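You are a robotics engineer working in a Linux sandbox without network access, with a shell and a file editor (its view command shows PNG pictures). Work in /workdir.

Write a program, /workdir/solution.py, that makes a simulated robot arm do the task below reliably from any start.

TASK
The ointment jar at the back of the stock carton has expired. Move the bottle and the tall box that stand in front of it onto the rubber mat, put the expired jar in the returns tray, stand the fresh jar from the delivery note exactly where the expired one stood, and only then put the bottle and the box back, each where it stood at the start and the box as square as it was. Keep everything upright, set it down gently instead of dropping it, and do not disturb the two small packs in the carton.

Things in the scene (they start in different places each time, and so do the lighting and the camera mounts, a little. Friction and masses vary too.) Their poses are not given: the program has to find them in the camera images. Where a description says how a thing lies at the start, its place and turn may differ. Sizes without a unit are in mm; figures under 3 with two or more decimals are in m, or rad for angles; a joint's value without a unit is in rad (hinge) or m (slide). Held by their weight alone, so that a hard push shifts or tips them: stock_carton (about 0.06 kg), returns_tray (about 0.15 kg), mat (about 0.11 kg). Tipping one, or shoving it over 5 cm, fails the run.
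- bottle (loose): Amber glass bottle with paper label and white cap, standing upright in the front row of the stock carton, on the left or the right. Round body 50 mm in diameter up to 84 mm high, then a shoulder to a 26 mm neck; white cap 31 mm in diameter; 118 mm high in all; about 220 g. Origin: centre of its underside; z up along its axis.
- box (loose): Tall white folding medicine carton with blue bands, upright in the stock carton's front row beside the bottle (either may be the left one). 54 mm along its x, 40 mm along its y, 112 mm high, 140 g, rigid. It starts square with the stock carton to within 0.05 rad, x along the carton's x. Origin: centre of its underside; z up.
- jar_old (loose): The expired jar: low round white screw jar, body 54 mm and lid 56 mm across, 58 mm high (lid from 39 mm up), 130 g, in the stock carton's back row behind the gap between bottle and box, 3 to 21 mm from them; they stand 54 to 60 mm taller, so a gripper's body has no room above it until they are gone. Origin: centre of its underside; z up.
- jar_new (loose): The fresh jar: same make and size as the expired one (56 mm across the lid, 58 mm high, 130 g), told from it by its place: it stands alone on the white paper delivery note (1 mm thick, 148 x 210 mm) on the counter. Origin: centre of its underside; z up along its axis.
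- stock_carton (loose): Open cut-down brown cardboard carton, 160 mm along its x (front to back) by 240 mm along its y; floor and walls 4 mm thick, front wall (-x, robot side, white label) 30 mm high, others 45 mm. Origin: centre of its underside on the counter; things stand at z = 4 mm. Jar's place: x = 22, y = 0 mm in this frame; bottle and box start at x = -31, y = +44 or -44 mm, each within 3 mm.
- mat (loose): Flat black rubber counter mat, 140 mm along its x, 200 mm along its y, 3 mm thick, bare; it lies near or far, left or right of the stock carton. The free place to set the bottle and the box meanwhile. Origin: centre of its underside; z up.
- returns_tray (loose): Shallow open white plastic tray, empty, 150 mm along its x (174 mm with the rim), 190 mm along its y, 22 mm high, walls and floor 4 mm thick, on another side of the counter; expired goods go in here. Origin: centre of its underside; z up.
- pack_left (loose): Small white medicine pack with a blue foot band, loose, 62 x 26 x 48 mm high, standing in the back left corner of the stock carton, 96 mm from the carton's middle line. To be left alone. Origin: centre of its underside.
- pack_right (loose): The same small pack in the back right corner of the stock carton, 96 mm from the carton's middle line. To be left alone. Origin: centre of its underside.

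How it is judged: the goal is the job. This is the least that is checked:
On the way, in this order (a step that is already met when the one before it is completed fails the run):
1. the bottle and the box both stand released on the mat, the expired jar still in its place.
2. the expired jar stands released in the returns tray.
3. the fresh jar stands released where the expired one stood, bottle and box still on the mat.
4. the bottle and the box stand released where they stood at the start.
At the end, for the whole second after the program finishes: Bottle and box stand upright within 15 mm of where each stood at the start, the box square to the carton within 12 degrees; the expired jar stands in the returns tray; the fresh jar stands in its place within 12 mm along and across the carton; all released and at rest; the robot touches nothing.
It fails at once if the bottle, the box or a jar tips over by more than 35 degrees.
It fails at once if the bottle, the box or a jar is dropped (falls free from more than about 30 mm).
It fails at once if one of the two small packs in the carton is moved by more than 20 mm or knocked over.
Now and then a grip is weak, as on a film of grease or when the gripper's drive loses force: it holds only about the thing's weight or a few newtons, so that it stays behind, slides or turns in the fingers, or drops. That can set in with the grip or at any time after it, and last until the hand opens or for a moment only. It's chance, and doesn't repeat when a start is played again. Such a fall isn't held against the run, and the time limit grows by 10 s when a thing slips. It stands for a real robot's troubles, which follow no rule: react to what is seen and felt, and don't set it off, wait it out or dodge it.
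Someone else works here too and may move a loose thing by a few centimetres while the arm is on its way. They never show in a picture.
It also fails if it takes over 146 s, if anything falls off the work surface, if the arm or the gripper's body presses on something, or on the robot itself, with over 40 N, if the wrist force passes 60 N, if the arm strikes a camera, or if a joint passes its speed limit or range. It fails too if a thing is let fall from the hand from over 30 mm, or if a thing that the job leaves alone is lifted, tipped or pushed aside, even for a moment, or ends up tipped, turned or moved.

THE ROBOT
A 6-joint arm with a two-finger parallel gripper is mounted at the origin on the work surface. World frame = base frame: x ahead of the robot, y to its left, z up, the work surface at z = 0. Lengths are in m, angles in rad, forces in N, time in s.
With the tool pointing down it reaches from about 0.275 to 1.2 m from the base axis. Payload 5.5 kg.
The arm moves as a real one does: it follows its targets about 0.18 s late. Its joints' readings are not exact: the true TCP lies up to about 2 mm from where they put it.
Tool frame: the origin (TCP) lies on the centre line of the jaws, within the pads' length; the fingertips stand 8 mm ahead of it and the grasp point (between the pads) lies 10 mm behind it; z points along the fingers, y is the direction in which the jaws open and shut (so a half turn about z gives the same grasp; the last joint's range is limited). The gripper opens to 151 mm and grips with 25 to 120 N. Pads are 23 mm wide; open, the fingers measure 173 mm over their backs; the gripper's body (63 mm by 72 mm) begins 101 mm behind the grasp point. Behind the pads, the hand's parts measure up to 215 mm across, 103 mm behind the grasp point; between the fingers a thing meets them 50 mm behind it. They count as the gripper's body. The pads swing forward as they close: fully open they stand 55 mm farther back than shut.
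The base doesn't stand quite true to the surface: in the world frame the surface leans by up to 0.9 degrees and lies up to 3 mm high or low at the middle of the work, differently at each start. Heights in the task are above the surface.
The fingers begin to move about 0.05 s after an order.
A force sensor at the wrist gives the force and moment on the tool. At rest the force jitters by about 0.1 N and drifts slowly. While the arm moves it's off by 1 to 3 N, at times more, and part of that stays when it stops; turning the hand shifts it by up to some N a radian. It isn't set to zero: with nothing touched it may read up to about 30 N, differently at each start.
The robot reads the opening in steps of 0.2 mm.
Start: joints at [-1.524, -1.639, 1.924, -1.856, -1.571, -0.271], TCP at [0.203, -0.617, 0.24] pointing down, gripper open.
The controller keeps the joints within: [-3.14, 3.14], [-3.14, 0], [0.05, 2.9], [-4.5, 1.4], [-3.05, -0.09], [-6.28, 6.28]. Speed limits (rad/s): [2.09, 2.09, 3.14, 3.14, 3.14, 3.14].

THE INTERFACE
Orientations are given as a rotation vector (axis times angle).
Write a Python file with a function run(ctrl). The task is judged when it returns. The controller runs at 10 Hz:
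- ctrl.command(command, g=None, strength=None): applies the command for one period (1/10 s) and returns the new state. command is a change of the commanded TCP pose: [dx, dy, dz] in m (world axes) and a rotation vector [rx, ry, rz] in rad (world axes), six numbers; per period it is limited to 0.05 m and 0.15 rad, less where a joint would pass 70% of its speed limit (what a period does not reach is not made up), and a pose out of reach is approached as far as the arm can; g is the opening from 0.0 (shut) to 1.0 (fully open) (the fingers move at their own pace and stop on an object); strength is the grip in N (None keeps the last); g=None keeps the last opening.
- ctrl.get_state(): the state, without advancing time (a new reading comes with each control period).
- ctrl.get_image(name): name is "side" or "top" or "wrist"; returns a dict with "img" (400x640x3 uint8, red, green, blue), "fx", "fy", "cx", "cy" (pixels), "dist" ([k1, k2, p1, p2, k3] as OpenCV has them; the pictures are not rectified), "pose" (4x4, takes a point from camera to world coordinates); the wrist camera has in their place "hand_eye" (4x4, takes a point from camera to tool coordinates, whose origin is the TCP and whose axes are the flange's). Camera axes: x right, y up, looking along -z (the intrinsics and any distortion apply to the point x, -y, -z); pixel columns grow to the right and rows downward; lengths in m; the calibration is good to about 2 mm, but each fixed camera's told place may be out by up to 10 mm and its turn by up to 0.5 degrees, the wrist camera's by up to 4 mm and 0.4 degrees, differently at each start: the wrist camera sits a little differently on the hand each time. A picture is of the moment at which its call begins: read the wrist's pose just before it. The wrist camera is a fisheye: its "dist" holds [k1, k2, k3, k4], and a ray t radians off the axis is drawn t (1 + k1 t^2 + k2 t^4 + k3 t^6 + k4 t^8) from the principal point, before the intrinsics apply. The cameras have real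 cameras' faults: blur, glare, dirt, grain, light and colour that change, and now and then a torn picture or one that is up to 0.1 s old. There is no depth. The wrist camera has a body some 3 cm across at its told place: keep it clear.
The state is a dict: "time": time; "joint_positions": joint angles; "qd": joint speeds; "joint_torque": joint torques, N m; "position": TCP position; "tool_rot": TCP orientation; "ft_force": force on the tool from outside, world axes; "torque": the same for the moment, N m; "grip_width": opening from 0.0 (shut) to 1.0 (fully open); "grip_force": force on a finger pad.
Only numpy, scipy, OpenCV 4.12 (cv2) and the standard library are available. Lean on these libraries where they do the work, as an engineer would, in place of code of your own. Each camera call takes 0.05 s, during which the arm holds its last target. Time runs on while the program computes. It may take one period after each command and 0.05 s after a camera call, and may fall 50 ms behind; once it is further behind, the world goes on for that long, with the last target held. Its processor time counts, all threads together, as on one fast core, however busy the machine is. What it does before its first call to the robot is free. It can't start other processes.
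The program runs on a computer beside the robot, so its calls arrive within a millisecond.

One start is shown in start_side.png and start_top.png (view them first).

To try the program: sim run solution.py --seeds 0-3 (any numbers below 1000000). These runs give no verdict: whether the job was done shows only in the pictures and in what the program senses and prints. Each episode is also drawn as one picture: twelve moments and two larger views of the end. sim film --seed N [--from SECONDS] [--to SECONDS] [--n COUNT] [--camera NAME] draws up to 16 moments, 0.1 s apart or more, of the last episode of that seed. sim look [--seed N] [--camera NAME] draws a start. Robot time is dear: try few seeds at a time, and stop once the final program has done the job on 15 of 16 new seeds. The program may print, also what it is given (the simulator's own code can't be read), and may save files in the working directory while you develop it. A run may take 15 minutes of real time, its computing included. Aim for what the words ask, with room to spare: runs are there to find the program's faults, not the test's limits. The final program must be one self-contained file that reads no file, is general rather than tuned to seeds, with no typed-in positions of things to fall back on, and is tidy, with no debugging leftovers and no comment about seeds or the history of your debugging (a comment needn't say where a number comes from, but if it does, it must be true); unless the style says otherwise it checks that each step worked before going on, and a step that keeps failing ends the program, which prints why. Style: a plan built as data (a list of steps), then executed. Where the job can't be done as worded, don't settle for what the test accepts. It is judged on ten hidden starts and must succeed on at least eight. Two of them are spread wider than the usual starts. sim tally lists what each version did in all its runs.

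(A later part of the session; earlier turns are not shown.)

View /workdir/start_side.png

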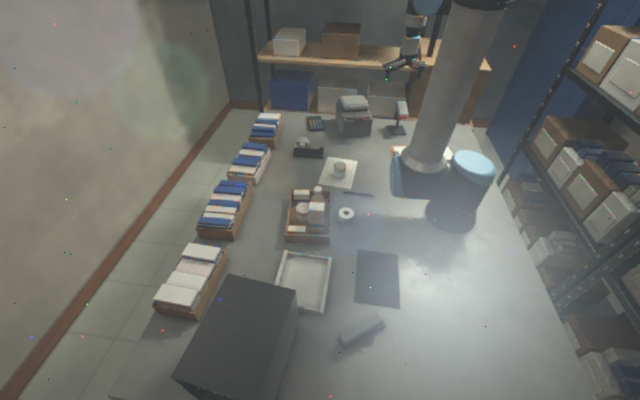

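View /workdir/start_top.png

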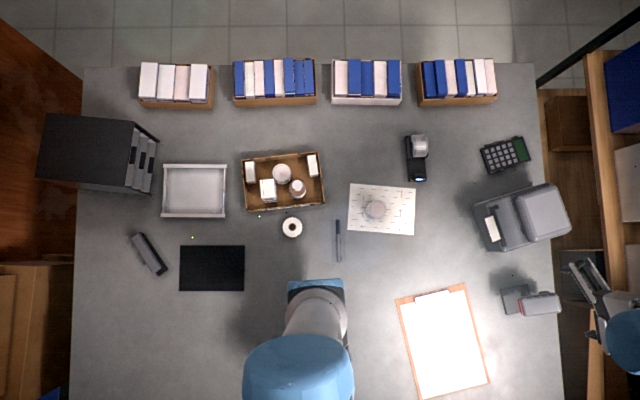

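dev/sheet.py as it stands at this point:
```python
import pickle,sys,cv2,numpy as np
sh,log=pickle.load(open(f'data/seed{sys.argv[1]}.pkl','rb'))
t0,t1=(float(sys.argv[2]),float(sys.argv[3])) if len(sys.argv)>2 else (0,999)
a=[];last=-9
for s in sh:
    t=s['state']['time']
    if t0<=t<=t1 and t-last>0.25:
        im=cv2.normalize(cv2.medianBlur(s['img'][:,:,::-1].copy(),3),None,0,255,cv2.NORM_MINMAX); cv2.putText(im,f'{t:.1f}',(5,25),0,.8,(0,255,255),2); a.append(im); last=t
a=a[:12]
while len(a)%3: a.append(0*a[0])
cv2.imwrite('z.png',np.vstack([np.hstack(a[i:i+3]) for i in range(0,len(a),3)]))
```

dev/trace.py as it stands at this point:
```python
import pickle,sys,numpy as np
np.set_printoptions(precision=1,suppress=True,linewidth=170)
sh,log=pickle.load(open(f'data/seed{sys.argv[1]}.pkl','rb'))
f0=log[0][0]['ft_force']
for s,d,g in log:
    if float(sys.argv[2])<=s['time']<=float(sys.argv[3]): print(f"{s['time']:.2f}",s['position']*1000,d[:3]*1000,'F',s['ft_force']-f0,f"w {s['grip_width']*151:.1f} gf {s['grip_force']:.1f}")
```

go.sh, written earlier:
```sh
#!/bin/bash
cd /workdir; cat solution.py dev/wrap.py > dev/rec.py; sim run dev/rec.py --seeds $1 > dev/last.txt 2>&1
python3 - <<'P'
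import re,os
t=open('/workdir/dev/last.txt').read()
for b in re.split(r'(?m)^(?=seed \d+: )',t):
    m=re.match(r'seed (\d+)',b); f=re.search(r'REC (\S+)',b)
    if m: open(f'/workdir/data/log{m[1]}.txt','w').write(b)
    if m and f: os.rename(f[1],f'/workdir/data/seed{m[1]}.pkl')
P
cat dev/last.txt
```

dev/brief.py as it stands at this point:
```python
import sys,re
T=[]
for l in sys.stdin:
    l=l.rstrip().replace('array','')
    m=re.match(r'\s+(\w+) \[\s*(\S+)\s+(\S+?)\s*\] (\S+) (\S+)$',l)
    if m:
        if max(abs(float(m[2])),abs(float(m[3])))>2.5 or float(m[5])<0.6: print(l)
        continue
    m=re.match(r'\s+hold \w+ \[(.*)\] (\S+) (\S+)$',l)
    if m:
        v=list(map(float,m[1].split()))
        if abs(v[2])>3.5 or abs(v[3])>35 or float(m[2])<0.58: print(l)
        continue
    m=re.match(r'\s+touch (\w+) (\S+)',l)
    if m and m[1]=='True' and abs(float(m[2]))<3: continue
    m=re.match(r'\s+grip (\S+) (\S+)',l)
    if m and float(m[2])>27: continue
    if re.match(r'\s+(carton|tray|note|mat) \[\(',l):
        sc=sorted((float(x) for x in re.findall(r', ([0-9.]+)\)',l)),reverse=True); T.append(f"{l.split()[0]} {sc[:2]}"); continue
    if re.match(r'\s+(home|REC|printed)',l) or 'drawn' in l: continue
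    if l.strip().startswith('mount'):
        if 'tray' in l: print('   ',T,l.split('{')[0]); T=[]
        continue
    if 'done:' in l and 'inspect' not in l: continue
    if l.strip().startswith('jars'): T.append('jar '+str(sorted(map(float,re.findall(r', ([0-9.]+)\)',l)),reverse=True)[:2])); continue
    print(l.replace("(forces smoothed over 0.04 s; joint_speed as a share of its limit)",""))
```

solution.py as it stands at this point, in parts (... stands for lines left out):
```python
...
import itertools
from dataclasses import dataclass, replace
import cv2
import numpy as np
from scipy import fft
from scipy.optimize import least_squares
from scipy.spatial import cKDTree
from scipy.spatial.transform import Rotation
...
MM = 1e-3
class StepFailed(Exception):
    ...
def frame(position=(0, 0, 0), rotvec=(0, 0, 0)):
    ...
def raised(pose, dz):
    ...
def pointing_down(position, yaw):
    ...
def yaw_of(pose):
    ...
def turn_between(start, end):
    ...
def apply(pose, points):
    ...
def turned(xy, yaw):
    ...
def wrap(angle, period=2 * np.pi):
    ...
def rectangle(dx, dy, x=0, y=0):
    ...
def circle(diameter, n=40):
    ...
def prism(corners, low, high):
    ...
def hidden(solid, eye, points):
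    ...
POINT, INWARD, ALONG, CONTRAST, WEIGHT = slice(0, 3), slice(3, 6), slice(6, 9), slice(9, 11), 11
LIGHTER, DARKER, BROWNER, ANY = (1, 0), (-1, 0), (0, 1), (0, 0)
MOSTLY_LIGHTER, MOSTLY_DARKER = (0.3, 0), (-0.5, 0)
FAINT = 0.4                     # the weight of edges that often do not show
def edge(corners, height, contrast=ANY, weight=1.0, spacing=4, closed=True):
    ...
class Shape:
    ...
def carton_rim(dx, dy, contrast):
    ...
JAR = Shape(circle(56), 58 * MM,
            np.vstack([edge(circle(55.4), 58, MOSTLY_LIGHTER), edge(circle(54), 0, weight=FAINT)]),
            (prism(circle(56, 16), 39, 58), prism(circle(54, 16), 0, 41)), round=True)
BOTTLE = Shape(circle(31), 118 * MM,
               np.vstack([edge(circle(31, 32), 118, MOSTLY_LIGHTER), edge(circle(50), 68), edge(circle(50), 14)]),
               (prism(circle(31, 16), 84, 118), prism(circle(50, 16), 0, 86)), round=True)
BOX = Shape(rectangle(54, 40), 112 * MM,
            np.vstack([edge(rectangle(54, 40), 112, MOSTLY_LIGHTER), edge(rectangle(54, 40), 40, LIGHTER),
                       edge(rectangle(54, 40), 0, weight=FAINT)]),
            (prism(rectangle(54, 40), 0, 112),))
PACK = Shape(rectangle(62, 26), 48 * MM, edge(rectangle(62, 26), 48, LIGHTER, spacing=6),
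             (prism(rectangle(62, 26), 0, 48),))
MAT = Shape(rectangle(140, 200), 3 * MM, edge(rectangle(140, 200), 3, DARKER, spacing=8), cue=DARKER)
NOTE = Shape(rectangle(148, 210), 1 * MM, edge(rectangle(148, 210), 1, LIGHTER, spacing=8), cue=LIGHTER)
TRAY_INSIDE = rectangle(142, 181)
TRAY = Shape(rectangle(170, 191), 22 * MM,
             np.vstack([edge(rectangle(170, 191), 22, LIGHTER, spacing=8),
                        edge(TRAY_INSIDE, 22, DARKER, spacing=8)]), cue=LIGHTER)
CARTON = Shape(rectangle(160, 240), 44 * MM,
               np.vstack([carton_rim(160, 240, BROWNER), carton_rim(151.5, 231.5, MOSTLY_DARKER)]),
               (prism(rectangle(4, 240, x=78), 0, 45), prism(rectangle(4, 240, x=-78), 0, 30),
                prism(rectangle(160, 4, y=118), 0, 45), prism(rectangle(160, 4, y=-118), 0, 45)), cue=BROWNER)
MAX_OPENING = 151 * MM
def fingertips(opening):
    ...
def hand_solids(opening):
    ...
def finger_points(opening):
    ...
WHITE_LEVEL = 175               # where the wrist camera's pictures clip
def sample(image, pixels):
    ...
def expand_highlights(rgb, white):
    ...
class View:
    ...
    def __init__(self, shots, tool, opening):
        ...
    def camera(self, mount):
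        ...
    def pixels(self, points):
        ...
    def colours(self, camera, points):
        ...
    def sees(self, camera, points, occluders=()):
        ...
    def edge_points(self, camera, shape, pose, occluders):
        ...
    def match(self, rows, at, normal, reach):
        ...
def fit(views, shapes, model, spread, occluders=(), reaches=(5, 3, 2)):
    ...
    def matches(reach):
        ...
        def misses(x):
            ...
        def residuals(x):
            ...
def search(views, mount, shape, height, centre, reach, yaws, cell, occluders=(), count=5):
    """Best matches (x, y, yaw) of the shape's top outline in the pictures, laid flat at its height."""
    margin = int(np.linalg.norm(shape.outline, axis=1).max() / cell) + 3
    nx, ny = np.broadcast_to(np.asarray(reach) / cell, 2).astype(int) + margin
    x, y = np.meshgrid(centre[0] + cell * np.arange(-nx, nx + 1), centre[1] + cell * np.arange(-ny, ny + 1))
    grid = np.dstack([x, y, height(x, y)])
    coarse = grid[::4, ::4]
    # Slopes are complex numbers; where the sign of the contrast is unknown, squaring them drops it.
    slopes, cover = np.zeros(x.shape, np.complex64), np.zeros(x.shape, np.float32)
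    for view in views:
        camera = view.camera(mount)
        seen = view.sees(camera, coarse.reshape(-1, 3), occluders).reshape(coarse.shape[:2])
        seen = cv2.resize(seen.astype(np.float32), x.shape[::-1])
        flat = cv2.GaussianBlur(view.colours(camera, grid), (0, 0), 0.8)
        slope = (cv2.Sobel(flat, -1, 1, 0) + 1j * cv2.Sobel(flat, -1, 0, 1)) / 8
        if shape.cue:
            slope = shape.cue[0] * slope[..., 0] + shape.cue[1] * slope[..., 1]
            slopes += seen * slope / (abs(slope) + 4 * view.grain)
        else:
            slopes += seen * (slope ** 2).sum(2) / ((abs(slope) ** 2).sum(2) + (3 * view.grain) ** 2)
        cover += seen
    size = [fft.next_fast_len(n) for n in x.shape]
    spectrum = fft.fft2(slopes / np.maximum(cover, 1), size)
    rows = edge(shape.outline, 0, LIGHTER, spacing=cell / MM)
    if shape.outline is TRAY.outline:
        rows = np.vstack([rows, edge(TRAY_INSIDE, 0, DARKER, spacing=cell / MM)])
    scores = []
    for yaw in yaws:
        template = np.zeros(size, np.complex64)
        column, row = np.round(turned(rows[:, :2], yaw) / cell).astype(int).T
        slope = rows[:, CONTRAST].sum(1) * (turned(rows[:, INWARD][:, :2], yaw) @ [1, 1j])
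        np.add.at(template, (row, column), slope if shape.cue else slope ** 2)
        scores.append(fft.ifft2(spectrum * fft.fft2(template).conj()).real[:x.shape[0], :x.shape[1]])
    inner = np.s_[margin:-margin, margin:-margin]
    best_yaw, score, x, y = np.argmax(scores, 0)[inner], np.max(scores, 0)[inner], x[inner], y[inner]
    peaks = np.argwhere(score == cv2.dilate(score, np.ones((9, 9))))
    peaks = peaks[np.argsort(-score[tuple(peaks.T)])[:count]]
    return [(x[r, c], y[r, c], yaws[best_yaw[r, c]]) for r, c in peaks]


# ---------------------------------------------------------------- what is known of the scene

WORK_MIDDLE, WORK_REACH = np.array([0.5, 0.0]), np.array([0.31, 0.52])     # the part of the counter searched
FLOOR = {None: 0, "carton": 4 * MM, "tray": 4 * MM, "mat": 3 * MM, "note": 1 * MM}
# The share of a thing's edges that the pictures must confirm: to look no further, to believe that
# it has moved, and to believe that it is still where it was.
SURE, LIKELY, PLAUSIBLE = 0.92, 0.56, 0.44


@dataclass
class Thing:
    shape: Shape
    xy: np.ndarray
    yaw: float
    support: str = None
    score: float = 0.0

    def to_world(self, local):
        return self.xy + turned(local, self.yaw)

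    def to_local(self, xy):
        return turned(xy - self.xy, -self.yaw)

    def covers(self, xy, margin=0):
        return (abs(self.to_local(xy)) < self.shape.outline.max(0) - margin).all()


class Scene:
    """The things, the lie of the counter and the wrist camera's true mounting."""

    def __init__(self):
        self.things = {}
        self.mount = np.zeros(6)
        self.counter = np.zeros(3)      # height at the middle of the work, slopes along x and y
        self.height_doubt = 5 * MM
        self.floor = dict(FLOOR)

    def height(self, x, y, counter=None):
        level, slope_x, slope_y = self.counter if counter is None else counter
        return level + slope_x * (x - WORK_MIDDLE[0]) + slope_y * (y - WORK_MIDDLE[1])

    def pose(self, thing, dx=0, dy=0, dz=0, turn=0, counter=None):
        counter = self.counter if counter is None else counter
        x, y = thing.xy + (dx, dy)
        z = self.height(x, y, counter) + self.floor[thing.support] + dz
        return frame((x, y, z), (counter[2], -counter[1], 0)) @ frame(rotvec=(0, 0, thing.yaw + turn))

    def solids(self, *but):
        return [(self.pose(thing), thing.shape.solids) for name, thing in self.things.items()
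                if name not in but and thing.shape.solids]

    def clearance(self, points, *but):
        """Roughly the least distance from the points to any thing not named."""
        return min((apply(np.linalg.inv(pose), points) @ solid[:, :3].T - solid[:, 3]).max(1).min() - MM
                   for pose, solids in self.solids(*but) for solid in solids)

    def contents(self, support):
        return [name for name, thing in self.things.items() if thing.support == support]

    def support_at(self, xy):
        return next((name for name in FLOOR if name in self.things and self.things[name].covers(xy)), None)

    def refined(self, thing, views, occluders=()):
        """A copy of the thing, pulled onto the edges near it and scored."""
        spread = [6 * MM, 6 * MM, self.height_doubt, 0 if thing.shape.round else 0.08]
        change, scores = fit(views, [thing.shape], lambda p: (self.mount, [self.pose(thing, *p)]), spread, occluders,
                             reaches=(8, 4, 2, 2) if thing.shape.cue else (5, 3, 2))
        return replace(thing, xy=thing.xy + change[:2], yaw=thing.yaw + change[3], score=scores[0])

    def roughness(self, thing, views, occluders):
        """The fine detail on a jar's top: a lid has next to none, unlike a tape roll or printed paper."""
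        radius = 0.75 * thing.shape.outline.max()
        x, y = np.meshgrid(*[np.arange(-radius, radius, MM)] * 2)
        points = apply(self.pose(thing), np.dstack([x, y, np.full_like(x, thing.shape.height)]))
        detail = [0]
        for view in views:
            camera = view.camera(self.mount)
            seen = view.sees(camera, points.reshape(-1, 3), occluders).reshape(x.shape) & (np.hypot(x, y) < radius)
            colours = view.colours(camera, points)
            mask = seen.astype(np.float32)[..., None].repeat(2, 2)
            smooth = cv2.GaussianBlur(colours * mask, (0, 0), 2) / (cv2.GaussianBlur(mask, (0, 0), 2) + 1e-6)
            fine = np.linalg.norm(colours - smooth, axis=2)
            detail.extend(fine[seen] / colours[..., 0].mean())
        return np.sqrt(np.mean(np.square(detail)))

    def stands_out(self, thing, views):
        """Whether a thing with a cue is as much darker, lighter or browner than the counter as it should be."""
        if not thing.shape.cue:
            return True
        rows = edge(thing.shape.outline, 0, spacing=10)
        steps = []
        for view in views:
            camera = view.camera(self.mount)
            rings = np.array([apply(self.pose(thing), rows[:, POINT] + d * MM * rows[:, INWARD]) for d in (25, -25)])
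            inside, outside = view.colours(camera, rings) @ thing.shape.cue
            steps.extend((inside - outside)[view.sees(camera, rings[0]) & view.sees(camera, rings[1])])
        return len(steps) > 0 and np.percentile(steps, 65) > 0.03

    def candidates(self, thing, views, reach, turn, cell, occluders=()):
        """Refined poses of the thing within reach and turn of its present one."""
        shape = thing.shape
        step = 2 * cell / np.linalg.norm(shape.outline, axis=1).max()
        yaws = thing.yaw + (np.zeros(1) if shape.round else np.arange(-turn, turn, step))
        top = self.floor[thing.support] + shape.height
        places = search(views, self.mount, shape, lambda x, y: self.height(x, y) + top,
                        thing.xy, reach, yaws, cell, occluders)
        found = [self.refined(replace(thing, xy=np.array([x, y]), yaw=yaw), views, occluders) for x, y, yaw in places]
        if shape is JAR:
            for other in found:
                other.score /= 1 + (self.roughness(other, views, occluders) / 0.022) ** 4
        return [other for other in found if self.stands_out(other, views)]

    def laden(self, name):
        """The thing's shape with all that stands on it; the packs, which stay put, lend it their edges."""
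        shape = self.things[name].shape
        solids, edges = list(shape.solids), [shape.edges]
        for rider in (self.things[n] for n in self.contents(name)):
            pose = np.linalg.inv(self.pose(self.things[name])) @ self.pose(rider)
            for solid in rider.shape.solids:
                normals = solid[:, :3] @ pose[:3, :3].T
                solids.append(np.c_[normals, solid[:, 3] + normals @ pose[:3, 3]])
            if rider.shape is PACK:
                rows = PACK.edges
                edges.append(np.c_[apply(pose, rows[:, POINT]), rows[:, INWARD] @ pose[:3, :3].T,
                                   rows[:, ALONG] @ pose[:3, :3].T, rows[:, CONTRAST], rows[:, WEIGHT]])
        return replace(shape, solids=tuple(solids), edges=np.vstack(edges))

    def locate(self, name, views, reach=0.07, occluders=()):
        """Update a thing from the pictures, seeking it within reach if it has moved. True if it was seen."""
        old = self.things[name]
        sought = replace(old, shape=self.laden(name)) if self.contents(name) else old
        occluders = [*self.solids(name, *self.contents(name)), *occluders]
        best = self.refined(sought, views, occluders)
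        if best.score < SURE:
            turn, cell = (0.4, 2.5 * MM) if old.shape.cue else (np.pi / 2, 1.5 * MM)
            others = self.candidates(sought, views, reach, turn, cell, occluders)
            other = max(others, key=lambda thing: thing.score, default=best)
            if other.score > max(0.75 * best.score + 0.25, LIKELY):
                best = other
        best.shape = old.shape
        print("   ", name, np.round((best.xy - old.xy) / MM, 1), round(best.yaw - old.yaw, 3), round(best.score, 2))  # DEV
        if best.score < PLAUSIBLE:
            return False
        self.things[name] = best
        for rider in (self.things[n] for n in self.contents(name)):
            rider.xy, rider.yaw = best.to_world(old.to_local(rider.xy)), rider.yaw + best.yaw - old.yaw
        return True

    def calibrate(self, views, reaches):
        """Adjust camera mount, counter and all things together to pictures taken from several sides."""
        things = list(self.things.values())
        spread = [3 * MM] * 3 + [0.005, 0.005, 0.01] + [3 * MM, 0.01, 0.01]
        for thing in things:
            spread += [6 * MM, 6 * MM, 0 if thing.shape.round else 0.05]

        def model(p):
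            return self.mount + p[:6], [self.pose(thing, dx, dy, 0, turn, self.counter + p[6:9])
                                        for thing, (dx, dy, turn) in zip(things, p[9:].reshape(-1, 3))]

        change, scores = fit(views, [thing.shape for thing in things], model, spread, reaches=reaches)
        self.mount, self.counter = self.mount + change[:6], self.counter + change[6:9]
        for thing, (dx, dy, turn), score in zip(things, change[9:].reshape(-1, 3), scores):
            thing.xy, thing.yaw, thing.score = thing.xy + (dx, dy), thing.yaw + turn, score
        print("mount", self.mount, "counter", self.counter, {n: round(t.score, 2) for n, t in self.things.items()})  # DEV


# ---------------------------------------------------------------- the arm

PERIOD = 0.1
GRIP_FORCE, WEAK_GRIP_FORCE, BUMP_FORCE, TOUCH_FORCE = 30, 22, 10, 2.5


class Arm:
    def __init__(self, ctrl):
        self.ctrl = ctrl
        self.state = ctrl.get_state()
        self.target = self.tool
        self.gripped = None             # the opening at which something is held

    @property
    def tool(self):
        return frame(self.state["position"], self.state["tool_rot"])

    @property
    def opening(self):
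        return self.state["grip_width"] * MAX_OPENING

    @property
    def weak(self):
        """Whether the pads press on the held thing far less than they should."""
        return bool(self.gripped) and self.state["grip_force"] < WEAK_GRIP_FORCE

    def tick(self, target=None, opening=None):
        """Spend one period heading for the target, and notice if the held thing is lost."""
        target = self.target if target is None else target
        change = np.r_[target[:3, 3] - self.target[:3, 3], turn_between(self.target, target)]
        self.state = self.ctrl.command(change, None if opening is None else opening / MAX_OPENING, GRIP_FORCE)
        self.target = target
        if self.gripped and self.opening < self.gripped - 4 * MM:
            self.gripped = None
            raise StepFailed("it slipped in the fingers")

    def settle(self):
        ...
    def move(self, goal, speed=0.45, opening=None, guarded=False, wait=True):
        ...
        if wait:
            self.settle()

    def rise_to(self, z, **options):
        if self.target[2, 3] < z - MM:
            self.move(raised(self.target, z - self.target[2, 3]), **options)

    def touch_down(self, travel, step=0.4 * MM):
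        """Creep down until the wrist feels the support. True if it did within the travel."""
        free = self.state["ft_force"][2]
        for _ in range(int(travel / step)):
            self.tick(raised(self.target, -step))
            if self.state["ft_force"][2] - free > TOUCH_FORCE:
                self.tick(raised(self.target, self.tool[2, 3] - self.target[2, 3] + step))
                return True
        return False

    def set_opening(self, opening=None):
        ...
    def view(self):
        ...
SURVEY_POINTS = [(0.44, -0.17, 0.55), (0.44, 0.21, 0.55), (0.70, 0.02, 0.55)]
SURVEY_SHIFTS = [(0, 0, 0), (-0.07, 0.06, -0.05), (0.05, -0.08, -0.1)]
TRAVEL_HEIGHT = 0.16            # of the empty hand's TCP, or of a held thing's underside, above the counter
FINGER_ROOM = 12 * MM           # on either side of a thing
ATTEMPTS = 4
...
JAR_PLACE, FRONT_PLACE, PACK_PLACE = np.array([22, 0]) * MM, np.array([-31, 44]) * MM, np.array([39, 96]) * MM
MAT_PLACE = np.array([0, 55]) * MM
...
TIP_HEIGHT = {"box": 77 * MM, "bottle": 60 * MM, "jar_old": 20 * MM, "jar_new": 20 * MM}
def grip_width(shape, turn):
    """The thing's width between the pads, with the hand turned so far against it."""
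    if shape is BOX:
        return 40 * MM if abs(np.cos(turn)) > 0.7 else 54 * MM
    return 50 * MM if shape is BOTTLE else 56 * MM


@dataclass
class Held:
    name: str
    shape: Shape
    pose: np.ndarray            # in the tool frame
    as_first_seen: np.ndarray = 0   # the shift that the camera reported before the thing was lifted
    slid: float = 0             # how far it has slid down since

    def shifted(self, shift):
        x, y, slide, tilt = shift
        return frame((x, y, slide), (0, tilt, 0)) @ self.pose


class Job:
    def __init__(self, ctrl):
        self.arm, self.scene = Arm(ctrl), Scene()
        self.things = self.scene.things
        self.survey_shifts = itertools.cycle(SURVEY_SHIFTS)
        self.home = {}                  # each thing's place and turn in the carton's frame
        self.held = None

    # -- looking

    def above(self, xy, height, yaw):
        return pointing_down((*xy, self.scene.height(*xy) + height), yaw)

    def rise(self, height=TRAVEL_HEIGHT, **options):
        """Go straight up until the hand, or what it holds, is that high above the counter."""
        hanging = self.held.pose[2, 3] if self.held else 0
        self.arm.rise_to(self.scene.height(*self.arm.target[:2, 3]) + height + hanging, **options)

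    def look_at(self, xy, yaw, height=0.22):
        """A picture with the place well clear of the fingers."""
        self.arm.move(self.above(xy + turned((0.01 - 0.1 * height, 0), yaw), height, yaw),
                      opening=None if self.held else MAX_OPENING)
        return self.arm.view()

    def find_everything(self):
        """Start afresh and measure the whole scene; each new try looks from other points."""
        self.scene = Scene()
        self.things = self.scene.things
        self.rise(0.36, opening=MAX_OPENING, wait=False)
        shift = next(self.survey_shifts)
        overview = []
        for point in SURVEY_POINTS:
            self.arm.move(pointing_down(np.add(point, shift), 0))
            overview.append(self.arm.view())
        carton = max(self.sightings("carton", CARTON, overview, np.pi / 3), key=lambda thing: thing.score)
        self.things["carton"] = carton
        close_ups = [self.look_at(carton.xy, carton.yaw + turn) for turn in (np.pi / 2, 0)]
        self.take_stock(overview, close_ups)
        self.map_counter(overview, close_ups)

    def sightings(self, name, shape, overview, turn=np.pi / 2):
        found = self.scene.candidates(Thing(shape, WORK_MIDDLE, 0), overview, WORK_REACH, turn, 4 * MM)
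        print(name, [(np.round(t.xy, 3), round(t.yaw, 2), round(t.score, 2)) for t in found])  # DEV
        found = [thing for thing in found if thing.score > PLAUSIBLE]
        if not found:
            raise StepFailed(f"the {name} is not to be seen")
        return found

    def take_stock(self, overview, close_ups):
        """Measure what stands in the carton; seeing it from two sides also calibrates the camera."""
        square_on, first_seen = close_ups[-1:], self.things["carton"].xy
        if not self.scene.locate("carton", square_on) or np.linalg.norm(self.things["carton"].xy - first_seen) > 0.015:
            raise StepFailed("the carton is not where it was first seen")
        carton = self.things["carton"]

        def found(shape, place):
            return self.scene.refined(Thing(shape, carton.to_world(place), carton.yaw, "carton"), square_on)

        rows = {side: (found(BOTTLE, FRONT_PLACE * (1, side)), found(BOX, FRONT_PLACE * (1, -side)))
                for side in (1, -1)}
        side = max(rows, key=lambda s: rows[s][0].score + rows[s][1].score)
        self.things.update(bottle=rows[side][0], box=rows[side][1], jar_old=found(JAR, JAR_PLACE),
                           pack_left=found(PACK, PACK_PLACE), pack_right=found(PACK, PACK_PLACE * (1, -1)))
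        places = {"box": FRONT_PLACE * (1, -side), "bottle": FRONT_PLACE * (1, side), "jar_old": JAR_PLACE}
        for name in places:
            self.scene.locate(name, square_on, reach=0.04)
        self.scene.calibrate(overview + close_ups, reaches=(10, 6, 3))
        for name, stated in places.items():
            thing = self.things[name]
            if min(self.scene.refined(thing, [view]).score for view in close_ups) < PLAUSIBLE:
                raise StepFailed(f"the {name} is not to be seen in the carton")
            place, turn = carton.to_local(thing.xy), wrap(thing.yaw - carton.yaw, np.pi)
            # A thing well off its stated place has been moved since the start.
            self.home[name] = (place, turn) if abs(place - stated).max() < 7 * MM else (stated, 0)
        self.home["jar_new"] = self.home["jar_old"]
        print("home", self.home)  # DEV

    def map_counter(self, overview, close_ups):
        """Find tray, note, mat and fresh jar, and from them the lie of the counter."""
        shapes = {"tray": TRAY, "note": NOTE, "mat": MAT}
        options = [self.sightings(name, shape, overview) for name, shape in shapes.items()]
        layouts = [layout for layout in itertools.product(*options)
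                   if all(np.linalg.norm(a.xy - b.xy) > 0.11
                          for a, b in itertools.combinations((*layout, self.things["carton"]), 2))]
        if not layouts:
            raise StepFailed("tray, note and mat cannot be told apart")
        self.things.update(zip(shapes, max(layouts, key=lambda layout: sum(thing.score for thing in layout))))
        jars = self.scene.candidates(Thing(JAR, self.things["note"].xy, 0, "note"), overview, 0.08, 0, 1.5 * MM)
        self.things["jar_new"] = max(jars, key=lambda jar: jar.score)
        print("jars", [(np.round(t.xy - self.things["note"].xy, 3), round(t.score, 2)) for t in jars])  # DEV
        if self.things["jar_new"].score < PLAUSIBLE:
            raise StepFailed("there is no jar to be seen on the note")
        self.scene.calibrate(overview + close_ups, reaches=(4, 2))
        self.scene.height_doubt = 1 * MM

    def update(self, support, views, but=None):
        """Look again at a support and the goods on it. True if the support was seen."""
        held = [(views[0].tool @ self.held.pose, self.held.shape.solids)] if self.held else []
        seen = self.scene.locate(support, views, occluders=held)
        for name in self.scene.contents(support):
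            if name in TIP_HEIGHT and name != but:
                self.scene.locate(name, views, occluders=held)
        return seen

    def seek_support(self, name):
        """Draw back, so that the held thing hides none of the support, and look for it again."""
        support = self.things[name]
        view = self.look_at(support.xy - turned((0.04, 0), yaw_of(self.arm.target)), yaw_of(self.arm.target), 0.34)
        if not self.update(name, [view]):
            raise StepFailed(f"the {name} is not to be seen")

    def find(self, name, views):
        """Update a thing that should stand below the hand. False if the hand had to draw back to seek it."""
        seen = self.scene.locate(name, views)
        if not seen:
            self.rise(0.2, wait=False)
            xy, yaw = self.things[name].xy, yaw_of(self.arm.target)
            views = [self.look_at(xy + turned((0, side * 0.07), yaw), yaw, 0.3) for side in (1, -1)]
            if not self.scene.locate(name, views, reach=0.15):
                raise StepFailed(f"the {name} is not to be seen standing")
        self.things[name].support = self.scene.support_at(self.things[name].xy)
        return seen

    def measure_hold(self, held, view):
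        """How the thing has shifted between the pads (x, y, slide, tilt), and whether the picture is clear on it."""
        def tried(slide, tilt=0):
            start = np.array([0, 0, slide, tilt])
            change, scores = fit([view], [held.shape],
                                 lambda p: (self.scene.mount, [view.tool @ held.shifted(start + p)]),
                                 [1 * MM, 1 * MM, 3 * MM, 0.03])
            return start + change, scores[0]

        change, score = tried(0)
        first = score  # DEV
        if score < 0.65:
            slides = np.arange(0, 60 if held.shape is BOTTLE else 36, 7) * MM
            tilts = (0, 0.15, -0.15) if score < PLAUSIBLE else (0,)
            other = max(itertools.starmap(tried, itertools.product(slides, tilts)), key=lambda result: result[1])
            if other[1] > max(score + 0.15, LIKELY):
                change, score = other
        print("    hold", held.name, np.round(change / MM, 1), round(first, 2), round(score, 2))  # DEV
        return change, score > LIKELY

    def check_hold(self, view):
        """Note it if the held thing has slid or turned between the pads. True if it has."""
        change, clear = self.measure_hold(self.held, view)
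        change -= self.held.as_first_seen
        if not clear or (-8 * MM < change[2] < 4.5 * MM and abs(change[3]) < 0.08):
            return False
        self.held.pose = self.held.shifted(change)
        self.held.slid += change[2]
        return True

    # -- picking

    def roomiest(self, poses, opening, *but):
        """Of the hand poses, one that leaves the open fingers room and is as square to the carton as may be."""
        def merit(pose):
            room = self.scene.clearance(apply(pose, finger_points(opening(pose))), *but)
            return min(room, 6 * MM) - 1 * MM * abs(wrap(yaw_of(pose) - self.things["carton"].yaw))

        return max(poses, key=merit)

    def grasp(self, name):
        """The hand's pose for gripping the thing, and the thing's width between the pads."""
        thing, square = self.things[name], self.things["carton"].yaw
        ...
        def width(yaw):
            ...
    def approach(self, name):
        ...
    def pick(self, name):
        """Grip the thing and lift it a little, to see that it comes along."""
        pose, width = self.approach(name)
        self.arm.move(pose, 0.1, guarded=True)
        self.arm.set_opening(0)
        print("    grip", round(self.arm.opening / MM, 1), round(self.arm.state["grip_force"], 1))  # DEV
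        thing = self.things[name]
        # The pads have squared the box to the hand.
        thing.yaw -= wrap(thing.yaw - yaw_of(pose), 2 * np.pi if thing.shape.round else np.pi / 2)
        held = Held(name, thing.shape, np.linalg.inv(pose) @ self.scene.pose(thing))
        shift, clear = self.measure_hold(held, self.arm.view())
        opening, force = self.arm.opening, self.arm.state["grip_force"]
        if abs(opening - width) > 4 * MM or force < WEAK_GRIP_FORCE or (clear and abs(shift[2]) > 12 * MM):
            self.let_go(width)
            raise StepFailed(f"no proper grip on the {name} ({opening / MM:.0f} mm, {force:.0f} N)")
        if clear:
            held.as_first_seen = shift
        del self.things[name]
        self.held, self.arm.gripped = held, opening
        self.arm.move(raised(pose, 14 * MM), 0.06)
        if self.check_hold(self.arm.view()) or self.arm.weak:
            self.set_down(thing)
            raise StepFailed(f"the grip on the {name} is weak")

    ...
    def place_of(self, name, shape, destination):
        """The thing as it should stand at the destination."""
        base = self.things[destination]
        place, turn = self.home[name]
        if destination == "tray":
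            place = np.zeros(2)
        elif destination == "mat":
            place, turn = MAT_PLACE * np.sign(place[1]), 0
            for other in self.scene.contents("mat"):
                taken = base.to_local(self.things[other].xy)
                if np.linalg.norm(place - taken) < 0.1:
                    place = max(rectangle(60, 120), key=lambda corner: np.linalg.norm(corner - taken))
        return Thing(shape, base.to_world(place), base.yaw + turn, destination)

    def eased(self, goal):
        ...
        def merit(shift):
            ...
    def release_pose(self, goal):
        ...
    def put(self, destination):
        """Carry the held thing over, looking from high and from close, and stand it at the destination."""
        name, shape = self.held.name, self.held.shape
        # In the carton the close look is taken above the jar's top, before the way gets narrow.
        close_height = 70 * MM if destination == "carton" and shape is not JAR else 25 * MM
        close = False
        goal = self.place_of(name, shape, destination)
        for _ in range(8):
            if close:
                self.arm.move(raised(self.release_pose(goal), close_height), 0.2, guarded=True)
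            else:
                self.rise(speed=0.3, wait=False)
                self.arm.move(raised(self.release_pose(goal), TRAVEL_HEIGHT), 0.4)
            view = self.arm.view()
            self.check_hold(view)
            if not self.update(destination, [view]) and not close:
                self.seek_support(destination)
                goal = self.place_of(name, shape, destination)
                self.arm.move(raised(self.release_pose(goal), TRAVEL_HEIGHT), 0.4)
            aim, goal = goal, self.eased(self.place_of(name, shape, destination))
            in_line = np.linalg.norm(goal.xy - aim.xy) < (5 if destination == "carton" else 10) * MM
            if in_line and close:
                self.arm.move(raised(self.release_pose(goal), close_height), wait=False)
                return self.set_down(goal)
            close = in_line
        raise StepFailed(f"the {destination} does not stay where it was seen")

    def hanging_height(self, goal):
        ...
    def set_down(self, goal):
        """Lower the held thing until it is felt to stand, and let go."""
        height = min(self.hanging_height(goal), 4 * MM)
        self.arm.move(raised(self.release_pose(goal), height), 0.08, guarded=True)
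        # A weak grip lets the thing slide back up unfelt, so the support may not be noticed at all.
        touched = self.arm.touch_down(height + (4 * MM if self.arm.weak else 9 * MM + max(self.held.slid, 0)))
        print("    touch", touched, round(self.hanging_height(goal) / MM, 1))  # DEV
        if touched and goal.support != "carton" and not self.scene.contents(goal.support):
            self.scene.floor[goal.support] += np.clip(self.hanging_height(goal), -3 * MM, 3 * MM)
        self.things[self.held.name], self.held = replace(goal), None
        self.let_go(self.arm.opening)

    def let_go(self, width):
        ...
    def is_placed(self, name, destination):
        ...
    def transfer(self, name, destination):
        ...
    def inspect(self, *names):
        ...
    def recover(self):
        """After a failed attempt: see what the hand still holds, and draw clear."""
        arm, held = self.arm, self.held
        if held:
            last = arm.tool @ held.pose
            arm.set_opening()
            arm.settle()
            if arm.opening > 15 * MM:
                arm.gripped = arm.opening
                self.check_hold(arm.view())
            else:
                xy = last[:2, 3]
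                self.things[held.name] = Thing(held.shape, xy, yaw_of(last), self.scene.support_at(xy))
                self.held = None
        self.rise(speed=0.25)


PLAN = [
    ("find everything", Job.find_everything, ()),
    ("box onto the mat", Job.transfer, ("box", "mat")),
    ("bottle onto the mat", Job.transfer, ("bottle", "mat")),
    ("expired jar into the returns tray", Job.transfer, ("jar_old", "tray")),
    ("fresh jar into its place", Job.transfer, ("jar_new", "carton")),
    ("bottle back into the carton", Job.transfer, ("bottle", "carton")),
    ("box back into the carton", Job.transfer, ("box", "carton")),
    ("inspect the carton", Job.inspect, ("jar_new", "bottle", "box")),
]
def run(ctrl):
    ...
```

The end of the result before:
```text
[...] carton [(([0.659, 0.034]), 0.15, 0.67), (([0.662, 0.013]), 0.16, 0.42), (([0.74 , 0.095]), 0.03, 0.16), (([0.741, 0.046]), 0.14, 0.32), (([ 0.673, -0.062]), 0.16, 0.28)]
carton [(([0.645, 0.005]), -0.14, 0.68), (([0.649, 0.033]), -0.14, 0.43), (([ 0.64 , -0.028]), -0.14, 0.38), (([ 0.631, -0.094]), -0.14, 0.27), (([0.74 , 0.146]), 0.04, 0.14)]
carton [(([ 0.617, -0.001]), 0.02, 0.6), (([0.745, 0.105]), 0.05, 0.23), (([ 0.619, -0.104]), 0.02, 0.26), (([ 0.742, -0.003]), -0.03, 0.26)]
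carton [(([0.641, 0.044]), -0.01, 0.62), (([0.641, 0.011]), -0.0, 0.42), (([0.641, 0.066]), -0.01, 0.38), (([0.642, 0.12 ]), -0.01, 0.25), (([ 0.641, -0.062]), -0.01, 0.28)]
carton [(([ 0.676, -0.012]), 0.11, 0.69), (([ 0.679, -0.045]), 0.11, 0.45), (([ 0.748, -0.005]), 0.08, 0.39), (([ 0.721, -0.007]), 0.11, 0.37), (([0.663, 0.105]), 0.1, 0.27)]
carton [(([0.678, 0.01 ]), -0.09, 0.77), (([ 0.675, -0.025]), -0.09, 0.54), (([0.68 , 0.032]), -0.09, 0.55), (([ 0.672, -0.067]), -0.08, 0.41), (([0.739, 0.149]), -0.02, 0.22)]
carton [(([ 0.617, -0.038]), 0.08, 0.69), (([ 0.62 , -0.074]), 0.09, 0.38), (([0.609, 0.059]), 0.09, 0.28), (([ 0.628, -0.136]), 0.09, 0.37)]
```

```bash
cd /workdir; python3 - <<'E'
s=open('solution.py').read()
def R(a,b,n=1):
    global s
    assert s.count(a)>=1,a
    s=s.replace(a,b)
R("= 30, 22, 10, 2.5","= 25, 18, 10, 2.5")
R("""        if self.gripped and self.opening < self.gripped - 4 * MM:
""","""        if self.gripped and (self.opening < self.gripped - 4 * MM or not self.pinching):
""")
R("""    @property
    def weak(self):""","""    @property
    def pinching(self):
        \"\"\"Whether there is something between the pads.\"\"\"
        return self.opening > 15 * MM and self.state["grip_force"] > 0.1

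    @property
    def weak(self):""")
R("            if arm.opening > 15 * MM:\n","            if arm.pinching:\n")
R("""                self.held = None
        self.rise(speed=0.25)
""","""                self.held = None
        self.rise(speed=0.25)
        if not self.held:
            arm.set_opening(MAX_OPENING)
""")
open('solution.py','w').write(s)
E
sed -i 's/float(m\[2\])>27/float(m[2])>22/' dev/brief.py
cat > dev/inject.py <<'E'

# ---- dev: deliberate drops.  (grip number, ticks after the grip's 14 mm lift, ticks open)
_cmd=_Rec.command
def _command(s,d,g=None,strength=None):
    st=s.c.get_state()
    if not hasattr(s,'n'): s.n=0; s.k=-1; s.todo=list(DROPS); s.open=0
    if g==0: s.n+=1; s.k=0
    elif s.k>=0: s.k+=1
    if s.todo and s.n==s.todo[0][0] and s.k==s.todo[0][1]:
        s.open=s.todo.pop(0)[2]+1; print('INJECT at',round(st['time'],1),st['position'])
    if s.open:
        s.open-=1; g=st['grip_width']+0.012 if s.open else 0.0
    return _cmd(s,d,g,strength)
_Rec.command=_command
E
cat > goi.sh <<'E'
#!/bin/bash
cd /workdir; cp dev/wrap.py dev/wrap0.py; (echo "DROPS=$2"; cat dev/inject.py) >> dev/wrap.py; ./go.sh $1; mv dev/wrap0.py dev/wrap.py
E
chmod +x goi.sh; ./goi.sh 200 "[(3,30,3)]";  ./goi.sh 201 "[(2,15,1),(6,14,1)]"
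```

```text
seed 200: ran (70.87 s, 6.57 s of it while the program computed)
  peaks : {'wrist_N': 14.88, 'joint_speed': 0.44}
    ['carton [0.67, 0.33]', 'tray [0.97, 0.69]', 'note [0.99, 0.67]', 'mat [0.99, 0.54]', 'jar [0.98, 0.32]']     mount [ 0.001   0.0036  0.0008 -0.0001 -0.0017  0.0186] counter [-0.0005  0.0213 -0.0028] 
    INJECT at 51.8 [0.5665 0.1067 0.1854]
      51.9 s  expired jar into the returns tray: it slipped in the fingers
        jar_old [-1.7  2.1] 0.0 0.34
        jar_old [-2.4 -2.8] 0.0 0.17
      58.3 s  expired jar into the returns tray: the jar_old is not to be seen standing
        jar_old [-1.6  1.7] 0.0 0.25
        jar_old [-2.4 -3. ] 0.0 0.2
      63.6 s  expired jar into the returns tray: the jar_old is not to be seen standing
        jar_old [-1.4  0.2] 0.0 0.19
        jar_old [-2.3 -2.8] 0.0 0.19
      68.9 s  expired jar into the returns tray: the jar_old is not to be seen standing
    Stopping: 'expired jar into the returns tray' failed 4 times.
1 run
seed 201: stopped at 101.22 s: the force at the wrist passed 60 N (101.22 s, 10.56 s of it while the program computed)
  peaks : {'wrist_N': 62.42, 'joint_speed': 0.41}
    ['carton [0.71, 0.44]', 'tray [0.83, 0.59]', 'note [1.0, 0.74]', 'mat [1.0, 0.59]', 'jar [0.96, 0.25]']     mount [ 0.0012  0.003  -0.0015  0.0003 -0.0062  0.0055] counter [-0.0024  0.0113  0.0107] 
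    INJECT at 35.0 [0.6447 0.0082 0.0952]
      35.1 s  bottle onto the mat: it slipped in the fingers
        bottle [-0.1 -3.3] 0.0 0.93
        touch True 3.3
    INJECT at 87.1 [ 0.6394 -0.2613  0.0821]
      87.2 s  bottle back into the carton: it slipped in the fingers
        hold bottle [  0.2  -0.6   0.3 -23.6] 0.12 0.12
        hold bottle [  0.   -0.2   0.  -13.2] 0.12 0.12
        hold bottle [ -0.2   0.3   1.  -24.1] 0.13 0.13
      94.3 s  bottle back into the carton: the hand met something on the way down
        hold bottle [ -0.3   0.2  -0.8 -14. ] 0.15 0.15
        hold bottle [ -0.2  -0.3  -1.  -14.9] 0.1 0.1
        hold bottle [ -0.1   0.2   1.1 -25.5] 0.13 0.13
1 run
```

```bash
cd /workdir; python3 dev/sheet.py 200 50 60; cp z.png z1.png; python3 dev/sheet.py 201 85 95; python3 dev/trace.py 201 86.6 89 | cut -c1-100; python3 dev/trace.py 201 34.8 36.2 | cut -c1-100; sim film --seed 200 --from 51.6 --to 53.2 --n 12 --camera side
```

View /workdir/z1.png

```text
picture: /workdir/pics/part_0_200.png
Traceback (most recent call last):
  File "/workdir/dev/sheet.py", line 2, in <module>
    sh,log=pickle.load(open(f'data/seed{sys.argv[1]}.pkl','rb'))
                       ~~~~^^^^^^^^^^^^^^^^^^^^^^^^^^^^^^^^^^^^
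FileNotFoundError: [Errno 2] No such file or directory: 'data/seed201.pkl'
Traceback (most recent call last):
  File "/workdir/dev/trace.py", line 3, in <module>
    sh,log=pickle.load(open(f'data/seed{sys.argv[1]}.pkl','rb'))
                       ~~~~^^^^^^^^^^^^^^^^^^^^^^^^^^^^^^^^^^^^
FileNotFoundError: [Errno 2] No such file or directory: 'data/seed201.pkl'
Traceback (most recent call last):
  File "/workdir/dev/trace.py", line 3, in <module>
    sh,log=pickle.load(open(f'data/seed{sys.argv[1]}.pkl','rb'))
                       ~~~~^^^^^^^^^^^^^^^^^^^^^^^^^^^^^^^^^^^^
FileNotFoundError: [Errno 2] No such file or directory: 'data/seed201.pkl'
```

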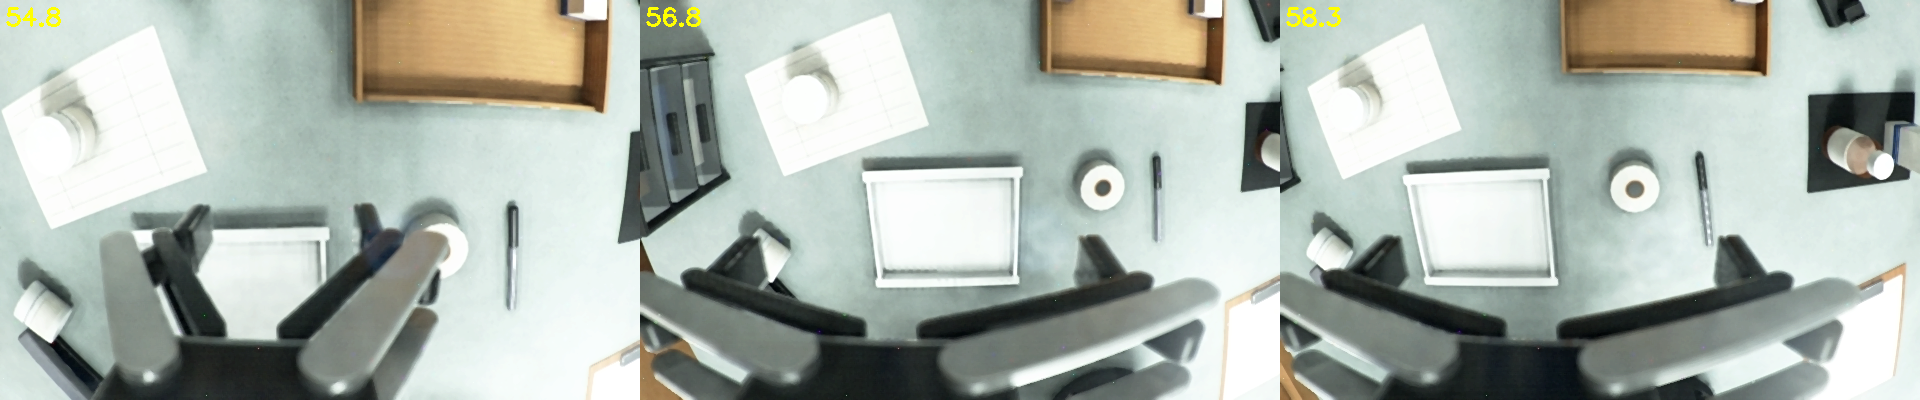

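```bash
cd /workdir; cp $(sim film --seed 201 --from 86.9 --to 88.4 --n 8 --camera wrist | sed 's/picture: //') z.png;  cp $(sim film --seed 201 --from 34.9 --to 36 --n 8 --camera wrist | sed 's/picture: //') z1.png
```

View /workdir/z.png

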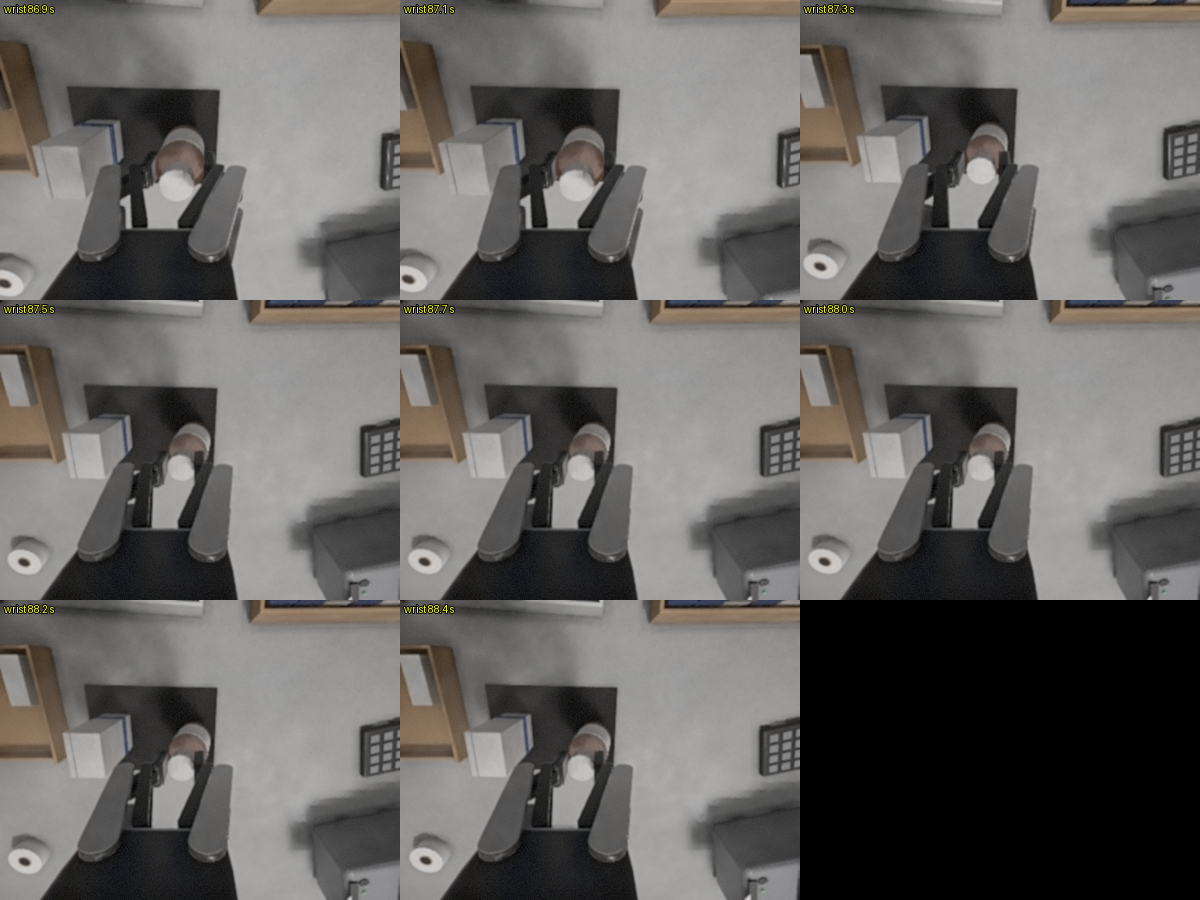

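```bash
cd /workdir; python3 - <<'E'
s=open('solution.py').read()
def R(a,b,n=1):
    global s
    assert s.count(a)>=1,a
    s=s.replace(a,b)
def between(a,b,new):
    global s
    i=s.index(a); j=s.index(b,i); s=s[:i]+new+s[j:]
R("""    slid: float = 0             # how far it has slid down since
""","""    slid: float = 0             # how far it has slid down since
    astray: bool = False        # whether it has shifted so that its pose is only a cautious guess
""")
R("(x, y, slide, tilt), and whether the picture is clear on it.","(x, y, slide, tilt), and the score of that reading.")
R("        return change, score > LIKELY\n","        return change, score\n")
between("    def check_hold(self","    # -- picking",'''    def check_hold(self, view):
        """Note it if the held thing has slid or turned between the pads. True if it has."""
        held = self.held
        if held.astray:
            return True
        change, score = self.measure_hold(held, view)
        change -= held.as_first_seen
        if score < 0.3 or (score < LIKELY and self.arm.opening < held.width - 4 * MM):
            # It is not where it should be: reckon with it hanging from the very fingertips.
            held.astray = True
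            change = np.array([0, 0, held.shape.height - TIP_HEIGHT[held.name] - held.slid, 0])
        elif score < LIKELY or (-8 * MM < change[2] < 4.5 * MM and abs(change[3]) < 0.08):
            return False
        held.pose = held.shifted(change)
        held.slid += change[2]
        return True

''')
R("""    pose: np.ndarray            # in the tool frame
""","""    width: float                # between the pads when it was gripped
    pose: np.ndarray            # in the tool frame
""")
R("Held(name, thing.shape, np.linalg","Held(name, thing.shape, width, np.linalg")
R("""        shift, clear = self.measure_hold(held, self.arm.view())
        opening, force = self.arm.opening, self.arm.state["grip_force"]
""","""        shift, score = self.measure_hold(held, self.arm.view())
        opening, force, clear = self.arm.opening, self.arm.state["grip_force"], score > LIKELY
""")
R("""            self.check_hold(view)
            if not self.update""","""            self.check_hold(view)
            if self.held.astray and destination == "carton":
                raise StepFailed(f"the {name} has shifted in the fingers")
            if not self.update""")
R("""        if destination == "tray":
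            place""","""        if destination in ("tray", "note"):
            place""")
R("""        if not self.held:
            if self.is_placed""","""        if self.held and self.held.astray and destination == "carton":
            # The carton has no room for a thing held askew: stand it on a free place and grip it anew.
            self.put("note" if self.held.shape is JAR else "mat")
        if not self.held:
            if self.is_placed""")
R('''    def touch_down(self, travel, step=0.4 * MM):
        """Creep down until the wrist feels the support. True if it did within the travel."""
        free = self.state["ft_force"][2]
''','''    def touch_down(self, travel):
        """Creep down until the wrist feels the support. True if it did within the travel."""
        free = self.state["ft_force"][2]
        step = 0.4 * MM if travel < 25 * MM else 0.8 * MM
''')
R("""        if touched and goal.support != "carton" and not self.scene.contents(goal.support):
""","""        if touched and not self.held.slid and goal.support != "carton" and not self.scene.contents(goal.support):
""")
R("""        self.things[self.held.name], self.held = replace(goal), None
        self.let_go(self.arm.opening)
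""","""        held, self.held = self.held, None
        self.things[held.name] = replace(goal)
        self.let_go(held.width)
""")
R("""(4 * MM if self.arm.weak else 9 * MM + max(self.held.slid, 0)))""","""(4 * MM if self.arm.weak else 9 * MM) + max(self.held.slid, 0))""")
open('solution.py','w').write(s)
E
sed -n '/def set_down/,/def let_go/p' solution.py; ./goi.sh 201 "[(5,14,1)]";  ./goi.sh 202 "[(1,15,1),(4,42,3)]"
```

```text
    def set_down(self, goal):
        """Lower the held thing until it is felt to stand, and let go."""
        height = min(self.hanging_height(goal), 4 * MM)
        self.arm.move(raised(self.release_pose(goal), height), 0.08, guarded=True)
        # A weak grip lets the thing slide back up unfelt, so the support may not be noticed at all.
        touched = self.arm.touch_down(height + (4 * MM if self.arm.weak else 9 * MM) + max(self.held.slid, 0))
        print("    touch", touched, round(self.hanging_height(goal) / MM, 1))  # DEV
        if touched and not self.held.slid and goal.support != "carton" and not self.scene.contents(goal.support):
            self.scene.floor[goal.support] += np.clip(self.hanging_height(goal), -3 * MM, 3 * MM)
        held, self.held = self.held, None
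        self.things[held.name] = replace(goal)
        self.let_go(held.width)

    def let_go(self, width):
seed 201: ran (118.22 s, 7.52 s of it while the program computed)
  peaks : {'wrist_N': 10.14, 'joint_speed': 0.41}
    ['carton [0.71, 0.44]', 'tray [0.83, 0.59]', 'note [1.0, 0.74]', 'mat [1.0, 0.59]', 'jar [0.96, 0.25]']     mount [ 0.0012  0.003  -0.0015  0.0003 -0.0062  0.0055] counter [-0.0024  0.0113  0.0108] 
        touch True 3.5
    INJECT at 78.3 [ 0.6394 -0.2613  0.0821]
      78.4 s  bottle back into the carton: it slipped in the fingers
        hold bottle [  0.1  -0.8  -0.6 -22.9] 0.11 0.11
        touch True -5.6
        bottle [ -6. -12.] 0.0 0.93
     116.4 s  done: inspect the carton
1 run
seed 202: ran (116.12 s, 9.28 s of it while the program computed)
  peaks : {'wrist_N': 13.1, 'joint_speed': 0.47}
       7.2 s  find everything: the carton is not to be seen
        carton [-2.9  1.1] 0.002 0.88
    ['carton [0.44, 0.37]', 'carton [0.61, 0.35]', 'tray [0.94, 0.66]', 'note [1.0, 0.75]', 'mat [1.0, 0.52]', 'jar [0.92, 0.31]']     mount [ 0.0021  0.0003 -0.0015  0.0004 -0.0056  0.0129] counter [-0.0016 -0.0008  0.0018] 
    INJECT at 28.6 [ 0.4998 -0.0124  0.1129]
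      28.7 s  box onto the mat: it slipped in the fingers
    INJECT at 66.9 [ 0.3063 -0.3511  0.1847]
      67.0 s  expired jar into the returns tray: it slipped in the fingers
        jar_old [0.5 4.1] 0.0 0.98
        jar_new [0.2 0.6] 0.0 0.59
        hold jar_new [-0.7 -0.7  1.1  5.8] 0.54 0.54
        hold jar_new [-0.4 -0.6 -1.2 -4.4] 0.46 0.46
     114.2 s  done: inspect the carton
1 run
```

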